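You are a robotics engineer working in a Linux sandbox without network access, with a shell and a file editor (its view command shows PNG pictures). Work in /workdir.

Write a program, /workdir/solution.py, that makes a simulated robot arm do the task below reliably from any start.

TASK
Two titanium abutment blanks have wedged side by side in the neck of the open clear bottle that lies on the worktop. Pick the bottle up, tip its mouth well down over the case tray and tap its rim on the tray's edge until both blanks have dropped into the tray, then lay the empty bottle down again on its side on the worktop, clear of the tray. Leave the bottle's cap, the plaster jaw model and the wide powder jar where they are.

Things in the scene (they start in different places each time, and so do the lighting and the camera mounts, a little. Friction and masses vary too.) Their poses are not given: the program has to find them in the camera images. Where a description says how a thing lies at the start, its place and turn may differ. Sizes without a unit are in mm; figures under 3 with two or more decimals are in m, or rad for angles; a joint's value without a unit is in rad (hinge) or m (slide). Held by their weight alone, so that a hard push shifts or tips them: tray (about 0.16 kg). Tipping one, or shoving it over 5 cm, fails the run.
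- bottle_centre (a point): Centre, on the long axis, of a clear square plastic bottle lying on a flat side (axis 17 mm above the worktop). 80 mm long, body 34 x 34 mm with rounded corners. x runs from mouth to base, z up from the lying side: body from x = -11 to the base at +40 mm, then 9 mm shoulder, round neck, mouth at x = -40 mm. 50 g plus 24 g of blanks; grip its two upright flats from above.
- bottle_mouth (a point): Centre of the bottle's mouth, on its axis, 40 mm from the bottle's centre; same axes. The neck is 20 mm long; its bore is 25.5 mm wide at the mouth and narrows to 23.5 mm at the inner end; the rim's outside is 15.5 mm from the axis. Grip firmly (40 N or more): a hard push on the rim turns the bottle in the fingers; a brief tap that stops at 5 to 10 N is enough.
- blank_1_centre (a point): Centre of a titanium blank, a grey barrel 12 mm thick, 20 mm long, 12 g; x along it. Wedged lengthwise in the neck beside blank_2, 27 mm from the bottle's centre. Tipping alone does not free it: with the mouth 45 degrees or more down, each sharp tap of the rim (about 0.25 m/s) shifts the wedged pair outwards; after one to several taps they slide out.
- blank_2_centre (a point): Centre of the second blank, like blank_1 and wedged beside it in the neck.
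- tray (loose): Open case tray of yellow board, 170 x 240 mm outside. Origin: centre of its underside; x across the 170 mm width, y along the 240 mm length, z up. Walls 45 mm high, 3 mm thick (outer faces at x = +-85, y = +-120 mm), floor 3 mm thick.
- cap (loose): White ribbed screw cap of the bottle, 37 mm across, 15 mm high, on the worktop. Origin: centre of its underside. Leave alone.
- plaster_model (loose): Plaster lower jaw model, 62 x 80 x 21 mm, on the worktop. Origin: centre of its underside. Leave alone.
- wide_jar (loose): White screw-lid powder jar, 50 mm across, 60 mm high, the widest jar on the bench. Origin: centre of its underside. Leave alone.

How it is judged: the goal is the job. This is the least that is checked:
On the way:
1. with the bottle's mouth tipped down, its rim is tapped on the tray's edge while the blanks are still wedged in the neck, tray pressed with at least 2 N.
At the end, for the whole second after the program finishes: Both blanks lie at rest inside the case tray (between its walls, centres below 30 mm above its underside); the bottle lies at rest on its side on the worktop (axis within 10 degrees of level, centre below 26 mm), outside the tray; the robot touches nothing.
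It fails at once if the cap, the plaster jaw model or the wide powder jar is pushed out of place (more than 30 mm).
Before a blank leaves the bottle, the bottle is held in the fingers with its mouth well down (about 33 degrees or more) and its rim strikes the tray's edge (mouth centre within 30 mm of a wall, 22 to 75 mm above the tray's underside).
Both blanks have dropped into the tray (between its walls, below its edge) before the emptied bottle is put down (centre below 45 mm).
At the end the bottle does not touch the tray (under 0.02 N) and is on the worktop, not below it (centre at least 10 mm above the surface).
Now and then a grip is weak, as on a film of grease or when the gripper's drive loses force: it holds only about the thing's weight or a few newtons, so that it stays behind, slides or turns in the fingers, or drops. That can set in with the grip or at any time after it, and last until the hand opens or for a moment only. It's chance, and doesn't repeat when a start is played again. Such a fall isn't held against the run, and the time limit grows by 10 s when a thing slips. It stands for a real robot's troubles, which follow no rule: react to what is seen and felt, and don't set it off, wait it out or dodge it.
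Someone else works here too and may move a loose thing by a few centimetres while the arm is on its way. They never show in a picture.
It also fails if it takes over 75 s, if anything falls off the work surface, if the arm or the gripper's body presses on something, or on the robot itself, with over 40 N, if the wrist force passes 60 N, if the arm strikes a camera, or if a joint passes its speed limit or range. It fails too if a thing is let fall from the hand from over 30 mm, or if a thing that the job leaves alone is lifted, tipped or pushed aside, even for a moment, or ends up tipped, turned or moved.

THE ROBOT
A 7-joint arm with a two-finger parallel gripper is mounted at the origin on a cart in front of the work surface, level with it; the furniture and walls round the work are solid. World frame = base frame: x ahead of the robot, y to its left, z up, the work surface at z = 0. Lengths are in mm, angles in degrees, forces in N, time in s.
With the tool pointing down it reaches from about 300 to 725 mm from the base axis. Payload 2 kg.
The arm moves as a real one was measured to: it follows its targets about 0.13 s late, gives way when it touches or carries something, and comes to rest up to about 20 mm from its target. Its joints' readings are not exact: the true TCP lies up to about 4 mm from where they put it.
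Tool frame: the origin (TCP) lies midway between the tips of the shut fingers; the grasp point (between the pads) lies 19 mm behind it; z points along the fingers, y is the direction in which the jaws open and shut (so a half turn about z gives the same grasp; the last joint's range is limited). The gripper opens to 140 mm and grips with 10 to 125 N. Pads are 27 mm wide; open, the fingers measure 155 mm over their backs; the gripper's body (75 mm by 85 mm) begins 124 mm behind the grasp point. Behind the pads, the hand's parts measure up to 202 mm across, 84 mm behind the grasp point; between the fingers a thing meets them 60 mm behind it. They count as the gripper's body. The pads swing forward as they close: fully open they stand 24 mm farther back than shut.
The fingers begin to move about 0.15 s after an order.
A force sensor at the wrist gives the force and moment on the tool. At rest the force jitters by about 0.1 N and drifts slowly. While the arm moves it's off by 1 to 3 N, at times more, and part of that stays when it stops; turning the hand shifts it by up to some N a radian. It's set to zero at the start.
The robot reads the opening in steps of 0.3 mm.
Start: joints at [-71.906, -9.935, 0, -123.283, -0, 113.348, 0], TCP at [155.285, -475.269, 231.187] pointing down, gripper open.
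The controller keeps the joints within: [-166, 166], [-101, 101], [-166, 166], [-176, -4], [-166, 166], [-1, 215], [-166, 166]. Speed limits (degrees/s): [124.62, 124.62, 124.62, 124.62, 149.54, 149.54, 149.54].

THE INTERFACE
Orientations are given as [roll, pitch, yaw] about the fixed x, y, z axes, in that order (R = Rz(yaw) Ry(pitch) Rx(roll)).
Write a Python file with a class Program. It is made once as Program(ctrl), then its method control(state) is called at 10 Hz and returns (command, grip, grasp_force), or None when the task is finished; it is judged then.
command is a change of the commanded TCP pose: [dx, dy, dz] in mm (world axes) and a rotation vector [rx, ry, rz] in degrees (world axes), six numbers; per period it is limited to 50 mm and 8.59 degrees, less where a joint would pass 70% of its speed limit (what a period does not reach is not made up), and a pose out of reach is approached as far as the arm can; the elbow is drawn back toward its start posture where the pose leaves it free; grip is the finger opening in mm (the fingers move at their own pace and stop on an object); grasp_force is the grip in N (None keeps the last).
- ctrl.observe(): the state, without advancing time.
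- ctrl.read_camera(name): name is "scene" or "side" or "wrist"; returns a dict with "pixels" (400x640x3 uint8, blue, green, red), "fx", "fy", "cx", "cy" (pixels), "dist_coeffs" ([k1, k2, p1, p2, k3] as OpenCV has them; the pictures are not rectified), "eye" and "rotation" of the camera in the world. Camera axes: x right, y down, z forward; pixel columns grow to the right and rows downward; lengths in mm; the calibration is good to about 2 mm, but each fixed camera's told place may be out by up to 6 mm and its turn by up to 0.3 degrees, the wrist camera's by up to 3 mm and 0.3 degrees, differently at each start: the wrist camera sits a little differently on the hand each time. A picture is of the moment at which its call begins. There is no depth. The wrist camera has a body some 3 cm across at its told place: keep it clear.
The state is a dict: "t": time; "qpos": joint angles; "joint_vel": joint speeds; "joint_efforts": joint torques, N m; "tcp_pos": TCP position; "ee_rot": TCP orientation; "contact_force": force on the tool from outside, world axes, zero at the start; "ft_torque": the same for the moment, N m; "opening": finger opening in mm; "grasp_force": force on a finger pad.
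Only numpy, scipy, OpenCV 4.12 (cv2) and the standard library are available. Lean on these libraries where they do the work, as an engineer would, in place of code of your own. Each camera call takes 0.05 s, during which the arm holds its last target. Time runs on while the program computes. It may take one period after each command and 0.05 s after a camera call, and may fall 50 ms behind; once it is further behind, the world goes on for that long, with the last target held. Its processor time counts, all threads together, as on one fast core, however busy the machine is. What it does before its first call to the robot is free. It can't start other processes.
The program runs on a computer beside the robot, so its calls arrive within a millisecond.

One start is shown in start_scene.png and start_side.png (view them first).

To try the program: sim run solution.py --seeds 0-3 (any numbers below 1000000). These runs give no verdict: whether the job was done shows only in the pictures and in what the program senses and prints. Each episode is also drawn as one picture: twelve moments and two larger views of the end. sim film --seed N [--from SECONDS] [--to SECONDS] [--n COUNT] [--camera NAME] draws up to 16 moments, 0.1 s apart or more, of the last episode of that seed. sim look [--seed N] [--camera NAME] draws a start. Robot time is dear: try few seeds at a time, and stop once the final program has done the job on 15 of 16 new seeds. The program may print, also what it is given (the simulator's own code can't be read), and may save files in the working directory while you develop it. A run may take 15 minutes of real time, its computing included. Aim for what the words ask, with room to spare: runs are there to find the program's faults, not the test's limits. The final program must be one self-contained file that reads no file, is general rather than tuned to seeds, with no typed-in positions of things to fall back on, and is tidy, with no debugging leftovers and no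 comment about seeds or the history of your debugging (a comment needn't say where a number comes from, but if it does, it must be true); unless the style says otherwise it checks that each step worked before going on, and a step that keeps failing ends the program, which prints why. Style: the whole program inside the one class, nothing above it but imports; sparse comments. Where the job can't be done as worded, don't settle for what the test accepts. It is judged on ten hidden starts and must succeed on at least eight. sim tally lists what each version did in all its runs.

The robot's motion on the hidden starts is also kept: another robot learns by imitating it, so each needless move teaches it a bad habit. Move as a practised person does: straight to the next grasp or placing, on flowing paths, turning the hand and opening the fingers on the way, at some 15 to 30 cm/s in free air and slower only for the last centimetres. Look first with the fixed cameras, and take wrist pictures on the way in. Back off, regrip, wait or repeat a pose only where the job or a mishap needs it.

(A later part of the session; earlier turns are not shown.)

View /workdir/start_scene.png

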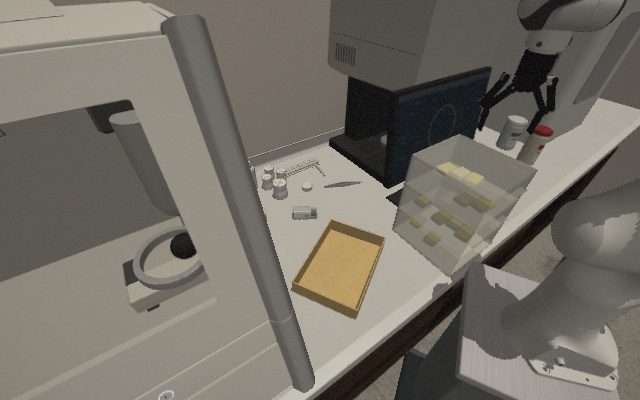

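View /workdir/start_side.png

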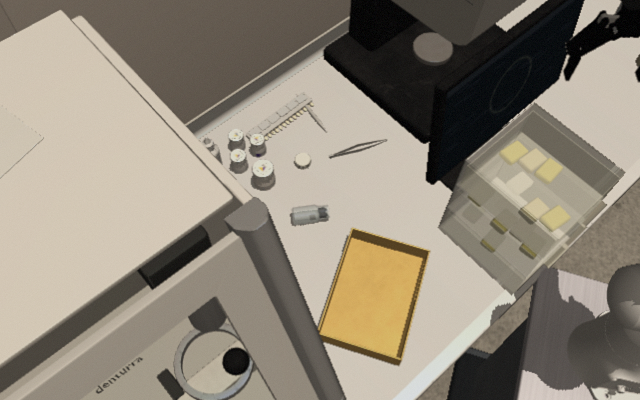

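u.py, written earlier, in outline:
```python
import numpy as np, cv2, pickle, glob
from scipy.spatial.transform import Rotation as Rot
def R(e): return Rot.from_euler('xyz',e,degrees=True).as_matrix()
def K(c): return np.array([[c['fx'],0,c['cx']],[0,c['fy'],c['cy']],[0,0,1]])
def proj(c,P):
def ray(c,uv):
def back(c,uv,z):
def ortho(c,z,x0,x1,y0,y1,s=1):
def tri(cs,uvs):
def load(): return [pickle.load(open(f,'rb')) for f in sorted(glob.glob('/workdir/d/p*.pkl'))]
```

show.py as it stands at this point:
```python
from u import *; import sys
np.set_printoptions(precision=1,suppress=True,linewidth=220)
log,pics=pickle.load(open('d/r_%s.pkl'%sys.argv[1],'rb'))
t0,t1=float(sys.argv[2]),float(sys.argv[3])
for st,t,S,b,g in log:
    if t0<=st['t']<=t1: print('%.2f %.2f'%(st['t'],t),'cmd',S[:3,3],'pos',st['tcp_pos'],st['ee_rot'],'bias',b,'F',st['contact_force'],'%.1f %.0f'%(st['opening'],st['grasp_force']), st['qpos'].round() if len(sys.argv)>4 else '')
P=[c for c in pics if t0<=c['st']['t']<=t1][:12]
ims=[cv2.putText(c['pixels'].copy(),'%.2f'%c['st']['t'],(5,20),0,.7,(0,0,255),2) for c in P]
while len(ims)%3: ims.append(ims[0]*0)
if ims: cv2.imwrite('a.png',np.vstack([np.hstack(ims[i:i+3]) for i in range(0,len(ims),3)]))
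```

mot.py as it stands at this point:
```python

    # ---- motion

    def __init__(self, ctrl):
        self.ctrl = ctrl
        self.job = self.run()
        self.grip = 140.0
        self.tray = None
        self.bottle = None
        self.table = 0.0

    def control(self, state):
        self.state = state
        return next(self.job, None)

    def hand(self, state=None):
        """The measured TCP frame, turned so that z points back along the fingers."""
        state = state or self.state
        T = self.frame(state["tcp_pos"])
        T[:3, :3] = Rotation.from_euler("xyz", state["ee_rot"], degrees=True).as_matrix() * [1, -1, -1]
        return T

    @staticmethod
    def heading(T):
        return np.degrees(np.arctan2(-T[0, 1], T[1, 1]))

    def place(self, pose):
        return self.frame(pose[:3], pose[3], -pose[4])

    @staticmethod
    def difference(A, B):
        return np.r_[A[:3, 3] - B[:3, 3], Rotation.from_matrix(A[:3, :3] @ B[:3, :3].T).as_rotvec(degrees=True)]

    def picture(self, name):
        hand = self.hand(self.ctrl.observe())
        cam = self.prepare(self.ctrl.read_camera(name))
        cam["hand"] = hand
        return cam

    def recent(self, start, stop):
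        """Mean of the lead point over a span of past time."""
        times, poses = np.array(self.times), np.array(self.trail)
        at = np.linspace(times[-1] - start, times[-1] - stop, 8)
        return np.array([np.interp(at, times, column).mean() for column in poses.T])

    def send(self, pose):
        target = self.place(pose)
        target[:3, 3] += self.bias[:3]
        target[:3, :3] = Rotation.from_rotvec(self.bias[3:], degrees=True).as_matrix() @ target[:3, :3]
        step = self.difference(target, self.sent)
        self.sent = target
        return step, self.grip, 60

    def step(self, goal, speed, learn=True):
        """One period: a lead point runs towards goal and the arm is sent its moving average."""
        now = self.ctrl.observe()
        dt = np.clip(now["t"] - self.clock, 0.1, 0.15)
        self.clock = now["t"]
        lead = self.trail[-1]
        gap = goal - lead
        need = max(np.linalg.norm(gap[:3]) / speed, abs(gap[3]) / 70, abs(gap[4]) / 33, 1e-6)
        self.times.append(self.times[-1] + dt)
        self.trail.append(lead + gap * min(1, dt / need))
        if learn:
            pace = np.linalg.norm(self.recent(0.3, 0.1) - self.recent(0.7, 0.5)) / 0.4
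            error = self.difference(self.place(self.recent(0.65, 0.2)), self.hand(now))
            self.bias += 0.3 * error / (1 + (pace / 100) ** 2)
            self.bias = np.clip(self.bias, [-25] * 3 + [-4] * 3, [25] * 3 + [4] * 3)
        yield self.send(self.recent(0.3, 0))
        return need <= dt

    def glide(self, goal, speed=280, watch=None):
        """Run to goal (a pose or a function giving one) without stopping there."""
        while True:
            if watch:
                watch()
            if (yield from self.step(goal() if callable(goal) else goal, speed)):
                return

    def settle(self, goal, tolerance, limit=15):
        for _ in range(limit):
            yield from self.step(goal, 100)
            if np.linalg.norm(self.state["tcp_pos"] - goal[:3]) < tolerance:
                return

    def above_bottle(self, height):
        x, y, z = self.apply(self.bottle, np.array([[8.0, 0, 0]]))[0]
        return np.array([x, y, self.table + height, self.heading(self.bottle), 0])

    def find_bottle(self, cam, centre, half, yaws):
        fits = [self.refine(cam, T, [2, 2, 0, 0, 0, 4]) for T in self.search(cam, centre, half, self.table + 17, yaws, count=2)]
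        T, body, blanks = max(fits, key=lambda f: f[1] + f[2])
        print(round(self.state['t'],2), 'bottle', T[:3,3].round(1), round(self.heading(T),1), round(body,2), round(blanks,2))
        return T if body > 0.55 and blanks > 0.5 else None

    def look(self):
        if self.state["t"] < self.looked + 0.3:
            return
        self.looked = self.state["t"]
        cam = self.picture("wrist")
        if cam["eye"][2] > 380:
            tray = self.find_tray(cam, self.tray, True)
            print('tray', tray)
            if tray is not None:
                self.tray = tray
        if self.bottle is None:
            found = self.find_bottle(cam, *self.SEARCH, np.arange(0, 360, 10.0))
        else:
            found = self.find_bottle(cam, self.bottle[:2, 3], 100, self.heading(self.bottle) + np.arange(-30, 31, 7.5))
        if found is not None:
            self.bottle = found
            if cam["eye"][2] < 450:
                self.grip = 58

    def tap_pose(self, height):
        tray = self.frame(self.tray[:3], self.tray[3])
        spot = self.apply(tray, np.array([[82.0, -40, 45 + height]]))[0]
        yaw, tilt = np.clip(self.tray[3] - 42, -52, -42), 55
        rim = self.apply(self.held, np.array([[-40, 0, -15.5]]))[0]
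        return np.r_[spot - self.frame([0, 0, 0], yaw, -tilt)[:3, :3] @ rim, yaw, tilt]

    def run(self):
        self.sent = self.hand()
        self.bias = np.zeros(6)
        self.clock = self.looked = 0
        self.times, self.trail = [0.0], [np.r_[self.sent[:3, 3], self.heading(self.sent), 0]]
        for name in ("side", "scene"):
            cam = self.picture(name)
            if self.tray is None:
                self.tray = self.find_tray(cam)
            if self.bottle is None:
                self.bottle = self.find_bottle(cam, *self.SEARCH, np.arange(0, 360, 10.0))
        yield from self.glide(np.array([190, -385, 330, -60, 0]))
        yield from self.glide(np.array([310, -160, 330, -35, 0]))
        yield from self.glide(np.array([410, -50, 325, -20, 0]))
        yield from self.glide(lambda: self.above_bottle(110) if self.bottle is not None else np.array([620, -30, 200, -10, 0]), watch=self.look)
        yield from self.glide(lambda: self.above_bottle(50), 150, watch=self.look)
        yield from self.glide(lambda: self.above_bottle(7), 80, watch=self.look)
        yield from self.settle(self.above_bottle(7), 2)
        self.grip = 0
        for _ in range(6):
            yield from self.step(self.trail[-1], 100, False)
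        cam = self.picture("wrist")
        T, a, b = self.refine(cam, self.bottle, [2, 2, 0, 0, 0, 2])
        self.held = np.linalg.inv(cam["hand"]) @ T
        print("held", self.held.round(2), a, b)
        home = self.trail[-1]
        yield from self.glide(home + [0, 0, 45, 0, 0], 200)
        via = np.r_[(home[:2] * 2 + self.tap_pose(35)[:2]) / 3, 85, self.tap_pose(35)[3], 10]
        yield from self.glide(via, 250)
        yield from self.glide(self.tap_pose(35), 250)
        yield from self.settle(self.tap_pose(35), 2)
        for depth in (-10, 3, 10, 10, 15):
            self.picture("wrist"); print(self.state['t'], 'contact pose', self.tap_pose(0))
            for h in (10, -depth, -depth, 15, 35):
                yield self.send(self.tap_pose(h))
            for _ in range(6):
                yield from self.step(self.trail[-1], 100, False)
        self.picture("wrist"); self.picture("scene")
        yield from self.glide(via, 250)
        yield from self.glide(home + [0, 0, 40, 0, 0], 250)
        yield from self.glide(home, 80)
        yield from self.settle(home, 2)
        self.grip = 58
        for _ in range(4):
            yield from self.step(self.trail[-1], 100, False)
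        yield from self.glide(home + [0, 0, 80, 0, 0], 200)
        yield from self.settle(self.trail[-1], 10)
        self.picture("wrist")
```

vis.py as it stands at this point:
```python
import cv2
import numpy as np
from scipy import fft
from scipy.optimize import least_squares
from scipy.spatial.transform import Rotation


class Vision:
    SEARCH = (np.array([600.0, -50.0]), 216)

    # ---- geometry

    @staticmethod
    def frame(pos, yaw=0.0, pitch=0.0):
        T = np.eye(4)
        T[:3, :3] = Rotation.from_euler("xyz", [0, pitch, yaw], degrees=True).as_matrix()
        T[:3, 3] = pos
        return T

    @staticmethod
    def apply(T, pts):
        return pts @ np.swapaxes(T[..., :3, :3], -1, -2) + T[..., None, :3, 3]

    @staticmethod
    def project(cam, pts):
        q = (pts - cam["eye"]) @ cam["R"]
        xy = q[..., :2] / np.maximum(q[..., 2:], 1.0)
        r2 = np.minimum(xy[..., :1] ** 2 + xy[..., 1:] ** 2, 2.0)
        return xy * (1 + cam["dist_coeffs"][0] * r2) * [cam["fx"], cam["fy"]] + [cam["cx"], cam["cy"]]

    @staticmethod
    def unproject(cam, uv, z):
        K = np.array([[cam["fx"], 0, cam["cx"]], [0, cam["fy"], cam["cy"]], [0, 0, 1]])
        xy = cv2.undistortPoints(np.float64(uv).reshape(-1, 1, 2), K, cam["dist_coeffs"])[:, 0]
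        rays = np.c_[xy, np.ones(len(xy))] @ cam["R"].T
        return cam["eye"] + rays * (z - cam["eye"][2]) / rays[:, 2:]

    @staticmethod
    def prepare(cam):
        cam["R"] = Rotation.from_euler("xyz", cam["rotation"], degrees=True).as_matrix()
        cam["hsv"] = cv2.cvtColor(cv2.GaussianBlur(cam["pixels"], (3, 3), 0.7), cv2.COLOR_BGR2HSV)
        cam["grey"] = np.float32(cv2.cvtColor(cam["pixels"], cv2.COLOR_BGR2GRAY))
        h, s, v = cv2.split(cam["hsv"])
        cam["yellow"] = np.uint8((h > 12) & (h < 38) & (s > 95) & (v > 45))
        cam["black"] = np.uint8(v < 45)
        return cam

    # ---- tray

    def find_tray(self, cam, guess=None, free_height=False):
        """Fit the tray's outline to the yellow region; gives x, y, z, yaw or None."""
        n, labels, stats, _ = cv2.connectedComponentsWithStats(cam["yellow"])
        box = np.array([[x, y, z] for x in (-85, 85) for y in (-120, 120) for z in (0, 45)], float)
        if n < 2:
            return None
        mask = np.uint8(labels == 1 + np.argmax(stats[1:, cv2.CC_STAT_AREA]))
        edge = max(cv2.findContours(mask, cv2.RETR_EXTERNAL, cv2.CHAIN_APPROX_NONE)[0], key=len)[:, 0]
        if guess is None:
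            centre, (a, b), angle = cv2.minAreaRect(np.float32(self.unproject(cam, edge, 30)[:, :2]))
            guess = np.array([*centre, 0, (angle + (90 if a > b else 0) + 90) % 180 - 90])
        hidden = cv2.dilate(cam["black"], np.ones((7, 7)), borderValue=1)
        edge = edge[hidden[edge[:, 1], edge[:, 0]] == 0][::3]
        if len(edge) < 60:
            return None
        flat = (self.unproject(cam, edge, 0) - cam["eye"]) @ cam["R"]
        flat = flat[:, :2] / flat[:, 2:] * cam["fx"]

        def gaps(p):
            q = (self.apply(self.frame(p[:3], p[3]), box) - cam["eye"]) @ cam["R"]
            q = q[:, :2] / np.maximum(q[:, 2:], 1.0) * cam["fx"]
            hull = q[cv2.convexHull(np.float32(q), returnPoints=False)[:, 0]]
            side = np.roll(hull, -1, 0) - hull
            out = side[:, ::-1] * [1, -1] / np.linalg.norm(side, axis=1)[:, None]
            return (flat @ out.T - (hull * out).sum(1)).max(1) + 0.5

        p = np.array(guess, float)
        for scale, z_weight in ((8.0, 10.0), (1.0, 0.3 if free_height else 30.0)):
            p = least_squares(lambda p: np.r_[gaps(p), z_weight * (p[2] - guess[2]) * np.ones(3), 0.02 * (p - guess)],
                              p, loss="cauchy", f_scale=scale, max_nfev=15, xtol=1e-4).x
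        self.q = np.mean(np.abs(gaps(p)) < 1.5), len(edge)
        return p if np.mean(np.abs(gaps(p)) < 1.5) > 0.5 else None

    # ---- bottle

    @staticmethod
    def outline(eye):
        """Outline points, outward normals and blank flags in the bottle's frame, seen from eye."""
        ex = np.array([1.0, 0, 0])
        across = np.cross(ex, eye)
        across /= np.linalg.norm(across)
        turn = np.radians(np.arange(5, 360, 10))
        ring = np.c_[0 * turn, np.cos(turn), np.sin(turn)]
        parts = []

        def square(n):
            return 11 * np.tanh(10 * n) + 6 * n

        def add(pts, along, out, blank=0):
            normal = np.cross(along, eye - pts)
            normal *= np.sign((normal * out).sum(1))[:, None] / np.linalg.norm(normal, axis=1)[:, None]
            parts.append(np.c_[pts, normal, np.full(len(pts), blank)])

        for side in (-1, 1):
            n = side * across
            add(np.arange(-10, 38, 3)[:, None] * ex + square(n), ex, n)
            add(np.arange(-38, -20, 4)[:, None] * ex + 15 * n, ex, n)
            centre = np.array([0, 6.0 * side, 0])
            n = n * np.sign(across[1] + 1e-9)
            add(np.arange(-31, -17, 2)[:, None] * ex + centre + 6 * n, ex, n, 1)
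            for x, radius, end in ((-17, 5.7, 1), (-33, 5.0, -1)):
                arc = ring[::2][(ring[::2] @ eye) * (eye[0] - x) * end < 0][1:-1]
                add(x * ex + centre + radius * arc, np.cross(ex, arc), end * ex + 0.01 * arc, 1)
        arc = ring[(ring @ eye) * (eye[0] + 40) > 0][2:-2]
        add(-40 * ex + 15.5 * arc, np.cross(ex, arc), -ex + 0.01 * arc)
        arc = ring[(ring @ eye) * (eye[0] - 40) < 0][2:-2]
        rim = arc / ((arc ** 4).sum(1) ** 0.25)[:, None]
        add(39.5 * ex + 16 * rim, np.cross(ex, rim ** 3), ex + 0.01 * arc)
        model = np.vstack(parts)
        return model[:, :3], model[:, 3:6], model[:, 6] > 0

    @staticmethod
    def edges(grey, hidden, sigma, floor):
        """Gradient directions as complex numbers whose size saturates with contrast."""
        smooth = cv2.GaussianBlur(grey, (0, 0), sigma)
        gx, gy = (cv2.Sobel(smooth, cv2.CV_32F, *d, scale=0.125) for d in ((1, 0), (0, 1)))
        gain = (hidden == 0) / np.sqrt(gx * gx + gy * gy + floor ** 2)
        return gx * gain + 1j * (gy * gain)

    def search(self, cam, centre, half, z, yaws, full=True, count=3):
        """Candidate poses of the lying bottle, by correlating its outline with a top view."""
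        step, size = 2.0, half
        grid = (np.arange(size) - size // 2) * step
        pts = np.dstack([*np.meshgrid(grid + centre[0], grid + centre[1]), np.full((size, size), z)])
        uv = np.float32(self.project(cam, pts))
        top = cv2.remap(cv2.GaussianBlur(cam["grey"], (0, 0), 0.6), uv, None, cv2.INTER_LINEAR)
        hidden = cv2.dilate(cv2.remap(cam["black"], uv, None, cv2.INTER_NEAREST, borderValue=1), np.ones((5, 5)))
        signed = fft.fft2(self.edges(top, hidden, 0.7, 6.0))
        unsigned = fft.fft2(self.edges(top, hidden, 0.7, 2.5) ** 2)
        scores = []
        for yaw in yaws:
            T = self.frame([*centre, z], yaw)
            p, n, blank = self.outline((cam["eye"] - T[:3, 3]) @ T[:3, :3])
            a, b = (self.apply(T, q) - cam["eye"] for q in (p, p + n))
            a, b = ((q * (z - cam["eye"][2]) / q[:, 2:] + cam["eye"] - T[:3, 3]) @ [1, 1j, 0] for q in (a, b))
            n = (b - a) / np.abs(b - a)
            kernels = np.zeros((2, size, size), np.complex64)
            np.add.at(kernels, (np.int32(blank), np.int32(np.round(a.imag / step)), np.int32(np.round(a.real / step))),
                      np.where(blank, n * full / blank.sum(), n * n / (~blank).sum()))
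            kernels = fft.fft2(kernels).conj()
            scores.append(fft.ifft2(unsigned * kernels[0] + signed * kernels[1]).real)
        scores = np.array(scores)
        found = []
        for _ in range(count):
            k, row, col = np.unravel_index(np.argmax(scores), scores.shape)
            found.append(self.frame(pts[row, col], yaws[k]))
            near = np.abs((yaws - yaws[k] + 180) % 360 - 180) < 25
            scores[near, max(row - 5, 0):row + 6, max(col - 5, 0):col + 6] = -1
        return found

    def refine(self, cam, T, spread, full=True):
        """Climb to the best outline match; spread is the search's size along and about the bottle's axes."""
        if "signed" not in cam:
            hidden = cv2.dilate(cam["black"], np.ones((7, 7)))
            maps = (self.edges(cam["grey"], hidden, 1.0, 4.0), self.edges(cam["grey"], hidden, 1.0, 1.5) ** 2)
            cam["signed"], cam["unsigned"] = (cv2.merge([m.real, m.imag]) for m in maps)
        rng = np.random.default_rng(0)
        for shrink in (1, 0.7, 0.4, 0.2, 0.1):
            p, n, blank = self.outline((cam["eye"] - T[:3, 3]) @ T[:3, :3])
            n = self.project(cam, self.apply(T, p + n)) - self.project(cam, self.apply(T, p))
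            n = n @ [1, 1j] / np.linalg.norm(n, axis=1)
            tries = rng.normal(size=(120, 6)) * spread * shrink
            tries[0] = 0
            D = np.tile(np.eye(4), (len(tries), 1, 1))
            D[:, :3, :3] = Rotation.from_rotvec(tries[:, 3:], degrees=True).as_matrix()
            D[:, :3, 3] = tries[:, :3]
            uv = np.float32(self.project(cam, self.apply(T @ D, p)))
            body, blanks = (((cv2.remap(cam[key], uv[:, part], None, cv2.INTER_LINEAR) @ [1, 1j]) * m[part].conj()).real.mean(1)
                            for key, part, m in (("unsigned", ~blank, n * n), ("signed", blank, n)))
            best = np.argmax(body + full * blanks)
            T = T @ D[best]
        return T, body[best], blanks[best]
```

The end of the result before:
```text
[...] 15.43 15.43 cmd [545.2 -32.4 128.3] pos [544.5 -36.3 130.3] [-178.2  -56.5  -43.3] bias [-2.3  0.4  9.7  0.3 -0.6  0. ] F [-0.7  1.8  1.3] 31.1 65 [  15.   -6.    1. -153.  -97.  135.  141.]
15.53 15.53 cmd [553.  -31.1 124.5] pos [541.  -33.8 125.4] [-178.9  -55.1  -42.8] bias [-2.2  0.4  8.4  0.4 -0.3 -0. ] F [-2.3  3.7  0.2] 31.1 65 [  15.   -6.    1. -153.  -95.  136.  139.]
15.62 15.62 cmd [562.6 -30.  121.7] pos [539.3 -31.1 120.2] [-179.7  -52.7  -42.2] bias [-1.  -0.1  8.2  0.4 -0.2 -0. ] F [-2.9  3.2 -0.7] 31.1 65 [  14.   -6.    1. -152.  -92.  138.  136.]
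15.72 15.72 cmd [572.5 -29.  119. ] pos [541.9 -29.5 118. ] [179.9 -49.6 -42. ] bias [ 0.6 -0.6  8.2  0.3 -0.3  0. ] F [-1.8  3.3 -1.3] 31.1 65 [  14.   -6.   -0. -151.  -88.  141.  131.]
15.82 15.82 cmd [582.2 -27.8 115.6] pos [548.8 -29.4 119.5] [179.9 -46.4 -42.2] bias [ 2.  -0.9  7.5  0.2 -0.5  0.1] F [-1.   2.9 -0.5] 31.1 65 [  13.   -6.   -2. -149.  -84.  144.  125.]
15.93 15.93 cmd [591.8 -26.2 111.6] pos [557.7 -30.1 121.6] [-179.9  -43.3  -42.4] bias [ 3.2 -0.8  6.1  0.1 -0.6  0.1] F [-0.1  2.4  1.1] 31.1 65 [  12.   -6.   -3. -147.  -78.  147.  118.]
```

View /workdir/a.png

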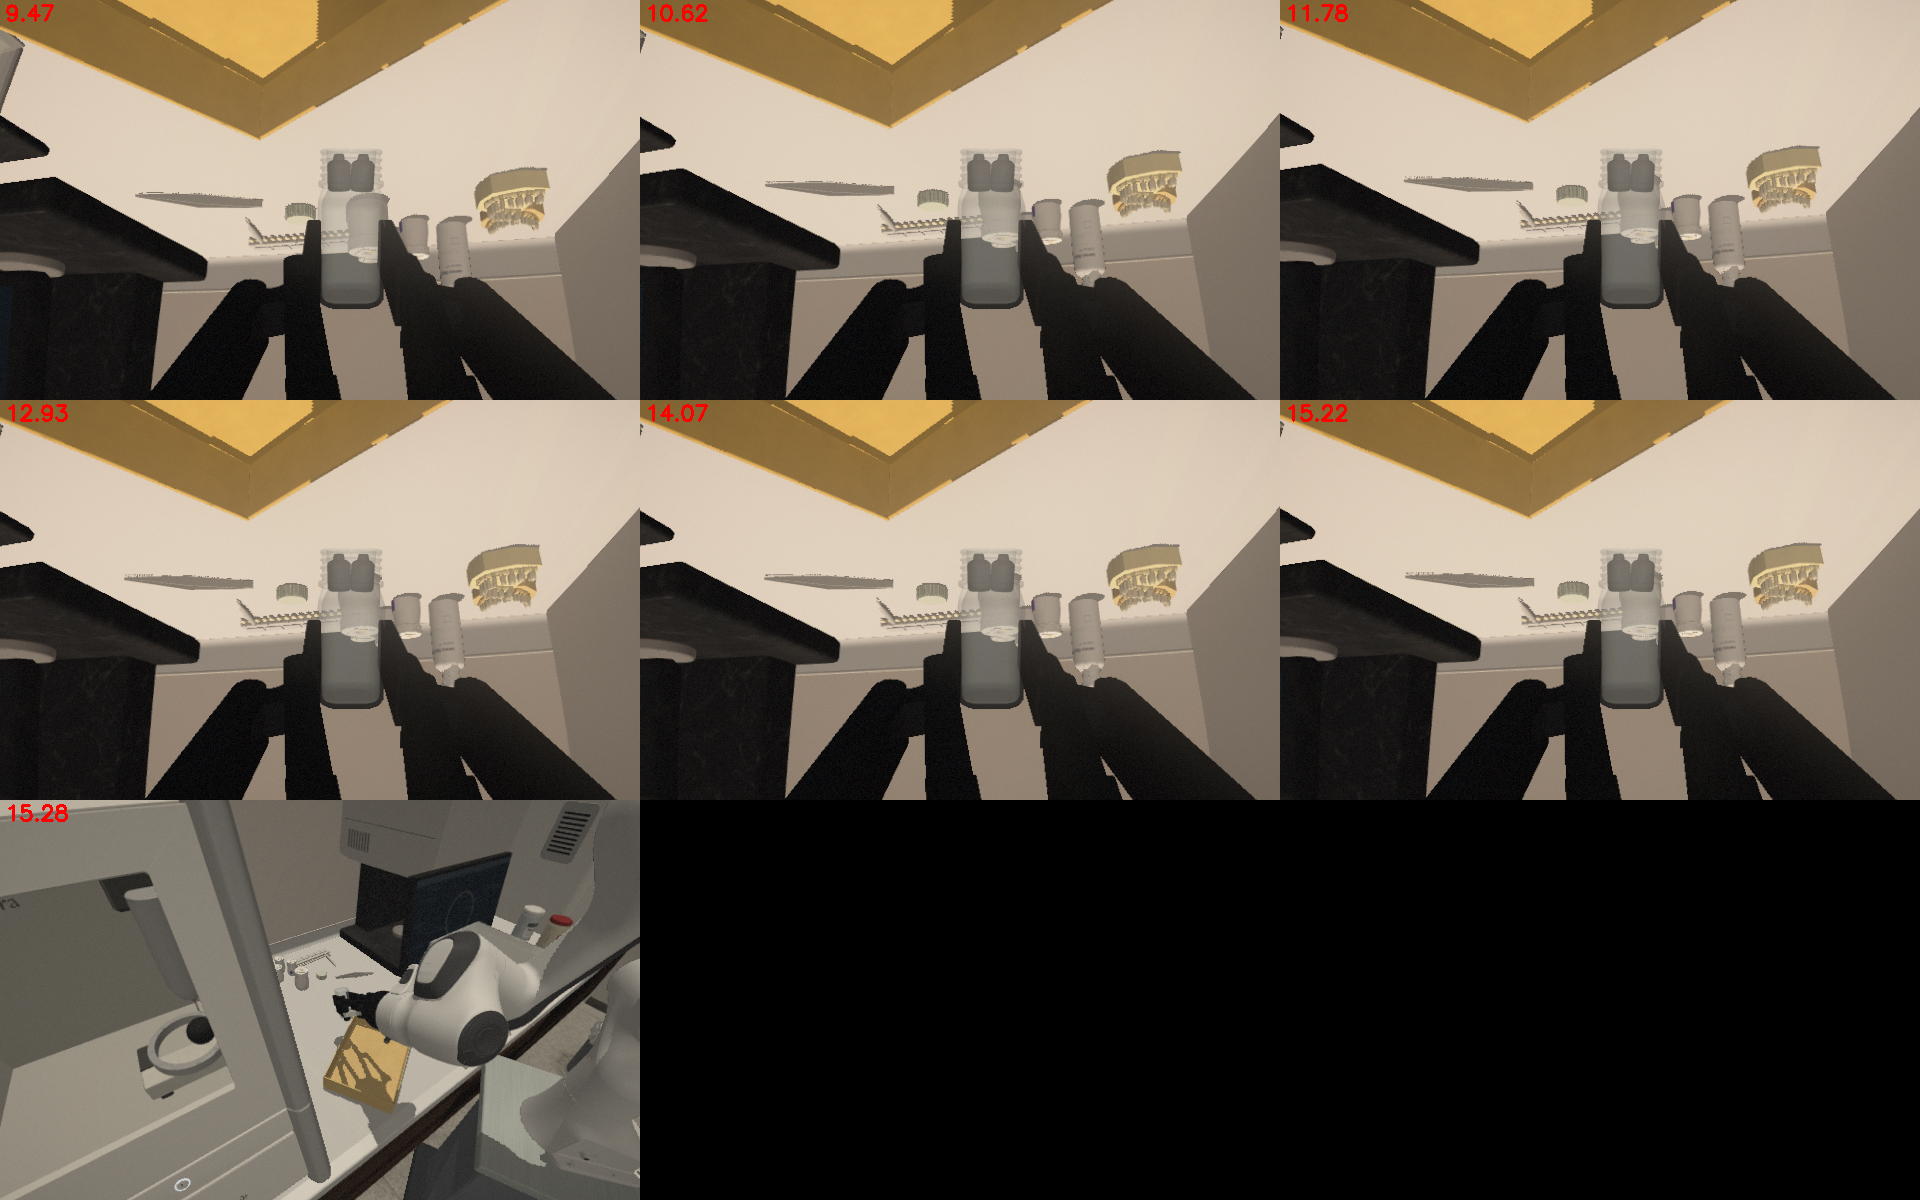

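```bash
cd /workdir; cp d/r_4391.pkl d/tap0.pkl; cat > idf.py <<'E'
from u import *
from scipy.optimize import least_squares
np.set_printoptions(precision=2,suppress=True,linewidth=220)
def sim(p,tc,u,z0,T,dt=.005):
    w,zt,d,fr,off=p
    ts=np.arange(tc[0],T,dt)
    kt=np.c_[tc,tc+.0999].ravel(); ku=np.c_[np.r_[u[0],u[:-1]],u].ravel()
    U=np.interp(ts-d,kt,ku)-off
    z=z0;v=0;Z=[];V=[]
    for a in U:
        Z.append(z);V.append(v)
        v+=dt*(w*w*(a-z-fr*np.tanh(v/15))-2*zt*w*v); z+=dt*v
    return ts,np.array(Z),np.array(V)
if __name__=='__main__':
    log,_=pickle.load(open('d/tap0.pkl','rb'))
    L=[l for l in log if 10.45<l[0]['t']<14.5]
    tc=np.array([l[1] for l in L]);u=np.array([l[2][2,3] for l in L]);tm=np.array([l[0]['t'] for l in L]);z=np.array([l[0]['tcp_pos'][2] for l in L])
    def res(p):
        ts,Z,V=sim(p,tc,u,z[0],tm[-1]+.1); return np.interp(tm,ts,Z)-z
    r=least_squares(res,[9,.6,.02,3,10]); print(r.x,r.fun)
    for seq in ([-25,-50,-50,-20],[-40,-80,-40],[-35,-70,-70,-30],[-45,-90,-45],[-50,-100,-50],[-30,-60,-90,-45],[-40,-80,-80,-40],[-40,-80,-100,-50]):
        u=np.r_[0,0,seq,[0]*7]; ts,Z,V=sim(r.x*[1,1,1,1,0],np.arange(len(u))*.1,u,3,1.3)
        k=Z.argmin(); print(seq,'min',Z[k].round(1),ts[k],'vmax',V.min().round(),'v at 3,5,10,15 above min',[V[np.argmax(Z<Z[k]+h)].round() for h in (3,5,10,15)])
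E
python3 idf.py
```

```text
[7.97 0.43 0.02 5.94 6.33] [ 0.    0.49  0.82  0.87  0.35  0.84  0.75  0.55  0.5   0.41  0.11  0.31  0.32  0.28  0.37 -0.38  0.08 -0.27 -0.34 -0.19 -0.2  -0.54 -0.2   0.22  0.29  0.11 -0.65 -0.19 -0.59 -0.59 -0.34 -0.33 -0.62 -0.3   0.12  0.18
 -0.12 -1.09]
[-25, -50, -50, -20] min -42.5 0.64 vmax -193.0 v at 3,5,10,15 above min [np.float64(-110.0), np.float64(-135.0), np.float64(-173.0), np.float64(-190.0)]
[-40, -80, -40] min -53.9 0.595 vmax -291.0 v at 3,5,10,15 above min [np.float64(-127.0), np.float64(-168.0), np.float64(-227.0), np.float64(-262.0)]
[-35, -70, -70, -30] min -62.4 0.645 vmax -277.0 v at 3,5,10,15 above min [np.float64(-135.0), np.float64(-161.0), np.float64(-216.0), np.float64(-255.0)]
[-45, -90, -45] min -61.4 0.595 vmax -330.0 v at 3,5,10,15 above min [np.float64(-145.0), np.float64(-176.0), np.float64(-245.0), np.float64(-288.0)]
[-50, -100, -50] min -68.9 0.595 vmax -369.0 v at 3,5,10,15 above min [np.float64(-144.0), np.float64(-197.0), np.float64(-260.0), np.float64(-312.0)]
[-30, -60, -90, -45] min -69.7 0.67 vmax -310.0 v at 3,5,10,15 above min [np.float64(-133.0), np.float64(-178.0), np.float64(-241.0), np.float64(-280.0)]
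[-40, -80, -80, -40] min -73.2 0.65 vmax -319.0 v at 3,5,10,15 above min [np.float64(-136.0), np.float64(-179.0), np.float64(-230.0), np.float64(-271.0)]
[-40, -80, -100, -50] min -83.9 0.665 vmax -360.0 v at 3,5,10,15 above min [np.float64(-155.0), np.float64(-190.0), np.float64(-266.0), np.float64(-303.0)]
```

```bash
cd /workdir; python3 - <<'E'
s=open('mot.py').read()
a=s.index("        yield from self.glide(self.tap_pose(35), 250)"); b=s.index('        self.picture("wrist"); self.picture("scene")')
s=s[:a]+'''        yield from self.glide(self.tap_pose(42), 250)
        yield from self.settle(self.tap_pose(42), 4)
        for _ in range(3):
            yield from self.step(self.trail[-1], 100, False)
        for amp, ff in ((36, .3), (39, .3), (42, .3), (45, .3), (45,.3)):
            self.picture("wrist"); print(self.state['t'], 'contact pose', self.tap_pose(0))
            for h in (amp, 2 * amp, amp, 0):
                yield self.send(self.tap_pose(42) + [ff * h, 0, -h, 0, 0])
            self.picture("wrist")
            for _ in range(5):
                yield from self.step(self.trail[-1], 100, False)
'''+s[b:]
open('mot.py','w').write(s)
E
(sed 's/^class Vision/class Program/' vis.py; cat mot.py wrap.py) > dev.py; sim run dev.py --seeds 1 | grep -v bottle;  python3 show.py 4391 9.3 15.5 | sed 's/bias.*F/F/'
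```

View /workdir/a.png

```text
seed 1: ran (21.48 s, 0.18 s of it while the program computed)
  peaks (forces smoothed over 0.04 s; joint_speed as a share of its limit): {'wrist_N': 5.45, 'joint_speed': 0.54}
  printed:
    tray [432.34854318  13.41865712  -1.97275492   2.50557252]
    tray [432.87549781  14.26137158  -1.77813064   2.50240801]
    tray [432.93858006  15.18194758  -1.42291495   2.42417777]
    tray [433.23583319  16.38552353  -2.19612075   2.50372969]
    tray [433.1563466   17.27074211  -2.4463393    2.40987826]
    held [[  1.    -0.02   0.   -11.88]
     [  0.02   1.    -0.    -1.44]
     [ -0.     0.     1.    11.18]
     [  0.     0.     0.     1.  ]] 0.2331671510672244 0.7259653286575966
    10.1333 contact pose [537.67008186 -35.21860688  87.52246183 -42.          55.        ]
    11.1333 contact pose [537.67008186 -35.21860688  87.52246183 -42.          55.        ]
    12.1333 contact pose [537.67008186 -35.21860688  87.52246183 -42.          55.        ]
    13.1333 contact pose [537.67008186 -35.21860688  87.52246183 -42.          55.        ]
    14.1333 contact pose [537.67008186 -35.21860688  87.52246183 -42.          55.        ]
    tag 4391
seed 1 drawn, picture: /workdir/pics/film_17_1.png
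1 run
9.33 9.33 cmd [536.6 -32.4 138.1] pos [555.4 -26.6 114.4] [-179.7  -44.3  -42.1] F [-0.9  2.2  0.5] 31.4 60 
9.43 9.43 cmd [534.4 -33.7 140.4] pos [547.3 -28.6 117.5] [-179.8  -47.3  -42.2] F [-1.2  3.   0.6] 31.4 60 
9.53 9.53 cmd [534.8 -34.6 142. ] pos [540.6 -30.2 120.5] [-180.   -49.7  -42.3] F [-2.   3.2 -0.3] 31.4 60 
9.63 9.63 cmd [536.5 -35.3 143.1] pos [536.1 -31.5 123.1] [180.  -51.5 -42.3] F [-2.1  2.7 -0.1] 31.4 60 
9.73 9.73 cmd [537.9 -35.9 144.1] pos [534.6 -32.9 125.5] [180.  -52.5 -42.3] F [-1.1  2.9  0.3] 31.4 60 
9.83 9.83 cmd [537.9 -35.9 144.1] pos [535.5 -34.4 127.8] [180.  -53.2 -42.2] F [-0.5  2.6  0.7] 31.4 60 
9.93 9.93 cmd [537.9 -35.9 144.1] pos [536.7 -35.9 129.5] [-180.   -53.6  -42.3] F [-0.7  2.8 -0.1] 31.4 60 
10.03 10.03 cmd [537.9 -35.9 144.1] pos [537.1 -36.4 130.1] [-180.   -53.8  -42.3] F [-0.9  2.6  0.1] 31.4 60 
10.13 10.18 cmd [548.7 -35.9 108.1] pos [537.1 -36.4 130.2] [-180.   -53.8  -42.3] F [-0.9  2.7  0.3] 31.4 60 
10.28 10.28 cmd [559.5 -35.9  72.1] pos [538.8 -36.2 131.1] [-179.5  -54.2  -42.4] F [-0.2  2.2  2.3] 31.4 60 
10.38 10.38 cmd [548.7 -35.9 108.1] pos [542.6 -36.5 125.1] [-178.2  -55.4  -43. ] F [-0.7  2.6  3.2] 31.4 60 
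10.48 10.48 cmd [537.9 -35.9 144.1] pos [542.2 -38.3 104.6] [-178.2  -55.4  -43.2] F [ 0.5  1.4 -1.8] 31.4 60 
10.58 10.63 cmd [537.9 -35.9 144.1] pos [539.9 -39.1  92.3] [-179.7  -54.6  -42.3] F [-0.7  3.  -4.4] 31.4 60 
10.73 10.73 cmd [537.9 -35.9 144.1] pos [543.4 -38.  111.3] [-179.8  -54.7  -42.6] F [-1.5  2.7 -0.3] 31.4 60 
10.83 10.83 cmd [537.9 -35.9 144.1] pos [548.2 -36.7 129.4] [-178.6  -55.6  -43.2] F [-2.   4.7  2.3] 31.4 60 
10.93 10.93 cmd [537.9 -35.9 144.1] pos [548.6 -36.7 139.2] [-177.8  -56.1  -43.7] F [-0.7  3.1  2.1] 31.4 60 
11.03 11.03 cmd [537.9 -35.9 144.1] pos [546.4 -37.3 140.9] [-177.7  -56.2  -43.7] F [-1.4  2.6  1.2] 31.4 60 
11.13 11.18 cmd [549.6 -35.9 105.1] pos [544.3 -37.9 139.3] [-178.   -56.1  -43.5] F [-1.2  2.9 -0.1] 31.4 60 
11.28 11.28 cmd [561.3 -35.9  66.1] pos [542.7 -38.3 137. ] [-178.3  -56.   -43.2] F [-1.2  3.   2.2] 31.4 60 
11.38 11.38 cmd [549.6 -35.9 105.1] pos [543.3 -37.3 126.6] [-177.8  -56.1  -43.3] F [-1.7  2.8  3.6] 31.4 60 
11.48 11.48 cmd [537.9 -35.9 144.1] pos [543.  -37.4 103.3] [-178.   -55.7  -43.3] F [-1.3  3.  -3. ] 31.4 60 
11.58 11.63 cmd [537.9 -35.9 144.1] pos [541.  -38.2  89.7] [-179.7  -54.8  -42.3] F [-1.3  3.  -4.5] 31.4 60 
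11.73 11.73 cmd [537.9 -35.9 144.1] pos [544.3 -38.  109.9] [179.9 -54.9 -42.4] F [-0.2  1.8  0.5] 31.4 60 
11.83 11.83 cmd [537.9 -35.9 144.1] pos [549.  -36.6 129.5] [-178.8  -55.8  -43.1] F [-0.2  2.8  3.4] 31.4 60 
11.93 11.93 cmd [537.9 -35.9 144.1] pos [549.  -36.6 140. ] [-177.9  -56.3  -43.6] F [-0.4  2.5  2.3] 31.4 60 
12.03 12.03 cmd [537.9 -35.9 144.1] pos [546.6 -37.3 142. ] [-177.7  -56.4  -43.7] F [-0.7  2.5  0.9] 31.4 60 
12.13 12.18 cmd [550.5 -35.9 102.1] pos [544.2 -38.  140.3] [-178.1  -56.3  -43.4] F [-1.2  2.9 -0. ] 31.4 60 
12.28 12.28 cmd [563.1 -35.9  60.1] pos [542.5 -38.4 137.8] [-178.4  -56.2  -43.2] F [-1.   2.7  2.1] 31.4 60 
12.38 12.38 cmd [550.5 -35.9 102.1] pos [543.5 -37.3 126.7] [-177.8  -56.3  -43.2] F [-1.1  2.8  2.5] 31.4 60 
12.48 12.48 cmd [537.9 -35.9 144.1] pos [543.7 -37.4 101.8] [-177.9  -55.9  -43.3] F [-2.4  2.9 -1.6] 31.4 60 
12.58 12.63 cmd [537.9 -35.9 144.1] pos [542.  -38.1  87.5] [-179.7  -54.9  -42.3] F [-0.4  2.9 -3.1] 31.4 61 
12.73 12.73 cmd [537.9 -35.9 144.1] pos [545.7 -37.3 109.6] [179.9 -55.  -42.4] F [-0.9  1.9  1.9] 31.4 60 
12.83 12.83 cmd [537.9 -35.9 144.1] pos [549.9 -35.7 129.9] [-178.8  -55.9  -43.1] F [0.2 3.  2.1] 31.4 60 
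12.93 12.93 cmd [537.9 -35.9 144.1] pos [549.5 -35.6 140.6] [-177.9  -56.4  -43.6] F [-0.   3.2  2.3] 31.4 60 
13.03 13.03 cmd [537.9 -35.9 144.1] pos [546.7 -36.4 142.7] [-177.7  -56.5  -43.7] F [-1.5  2.7  1.5] 31.4 60 
13.13 13.18 cmd [551.4 -35.9  99.1] pos [544.2 -37.2 140.8] [-178.1  -56.4  -43.4] F [-1.1  3.2  0.9] 31.4 60 
13.28 13.28 cmd [564.9 -35.9  54.1] pos [542.4 -37.6 138.3] [-178.4  -56.2  -43.1] F [-0.3  3.5  2.5] 31.4 60 
13.38 13.38 cmd [551.4 -35.9  99.1] pos [543.5 -36.8 127.1] [-177.8  -56.4  -43.2] F [-2.1  3.9  2.1] 31.4 60 
13.48 13.48 cmd [537.9 -35.9 144.1] pos [543.9 -37.5 102.4] [-178.   -55.9  -43.2] F [-2.6  0.9 -2.1] 31.4 60 
13.58 13.63 cmd [537.9 -35.9 144.1] pos [542.1 -38.5  87.8] [-179.8  -54.9  -42.3] F [-1.2  2.  -3.9] 31.4 61 
13.73 13.73 cmd [537.9 -35.9 144.1] pos [545.7 -37.5 109.6] [179.7 -55.  -42.4] F [-0.2  3.1  0.2] 31.4 60 
13.83 13.83 cmd [537.9 -35.9 144.1] pos [550.3 -35.8 130.3] [-178.9  -55.9  -43.1] F [0.8 2.5 0.7] 31.4 60 
13.93 13.93 cmd [537.9 -35.9 144.1] pos [550.1 -35.7 141.5] [-178.   -56.4  -43.6] F [-1.   3.   1.6] 31.4 60 
14.03 14.03 cmd [537.9 -35.9 144.1] pos [547.3 -36.5 143.7] [-177.8  -56.5  -43.7] F [-1.2  2.5  0.9] 31.4 60 
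14.13 14.18 cmd [551.4 -35.9  99.1] pos [544.8 -37.2 141.8] [-178.1  -56.4  -43.4] F [-1.2  2.7  0.3] 31.4 60 
14.28 14.28 cmd [564.9 -35.9  54.1] pos [543.  -37.7 139.2] [-178.5  -56.3  -43.1] F [-1.3  2.8  2.8] 31.4 60 
14.38 14.38 cmd [551.4 -35.9  99.1] pos [544.  -36.9 128. ] [-177.9  -56.5  -43.2] F [-2.   2.9  4.4] 31.4 60 
14.48 14.48 cmd [537.9 -35.9 144.1] pos [544.5 -37.7 103.1] [-178.1  -56.   -43.2] F [-2.   3.8 -3.3] 31.4 60 
14.58 14.63 cmd [537.9 -35.9 144.1] pos [542.6 -38.7  88.4] [-179.9  -54.9  -42.3] F [-1.2  3.3 -5. ] 31.4 60 
14.73 14.73 cmd [537.9 -35.9 144.1] pos [545.9 -37.8 110.1] [179.6 -55.  -42.3] F [-1.5  3.1  0.4] 31.4 60 
14.83 14.83 cmd [537.9 -35.9 144.1] pos [550.7 -36.  131. ] [-179.   -55.9  -43.1] F [-0.2  3.1  1.9] 31.4 60 
14.93 14.93 cmd [537.9 -35.9 144.1] pos [550.6 -35.9 142.3] [-178.1  -56.5  -43.6] F [-1.1  2.6  1.5] 31.4 60 
15.03 15.03 cmd [537.9 -35.9 144.1] pos [547.9 -36.7 144.6] [-177.9  -56.6  -43.7] F [-1.1  2.   0.9] 31.4 60 
15.13 15.23 cmd [539.6 -34.4 139.1] pos [545.3 -37.4 142.7] [-178.2  -56.5  -43.4] F [-1.4  2.3  0.5] 31.4 60 
15.33 15.33 cmd [543.5 -32.8 133.7] pos [543.3 -37.3 140.4] [-178.5  -56.2  -43.2] F [-0.7  2.2 -0. ] 31.4 60 
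15.43 15.43 cmd [551.2 -31.4 128.7] pos [540.3 -34.8 135.9] [-179.   -54.9  -42.9] F [-2.1  2.4  0.8] 31.4 60
```

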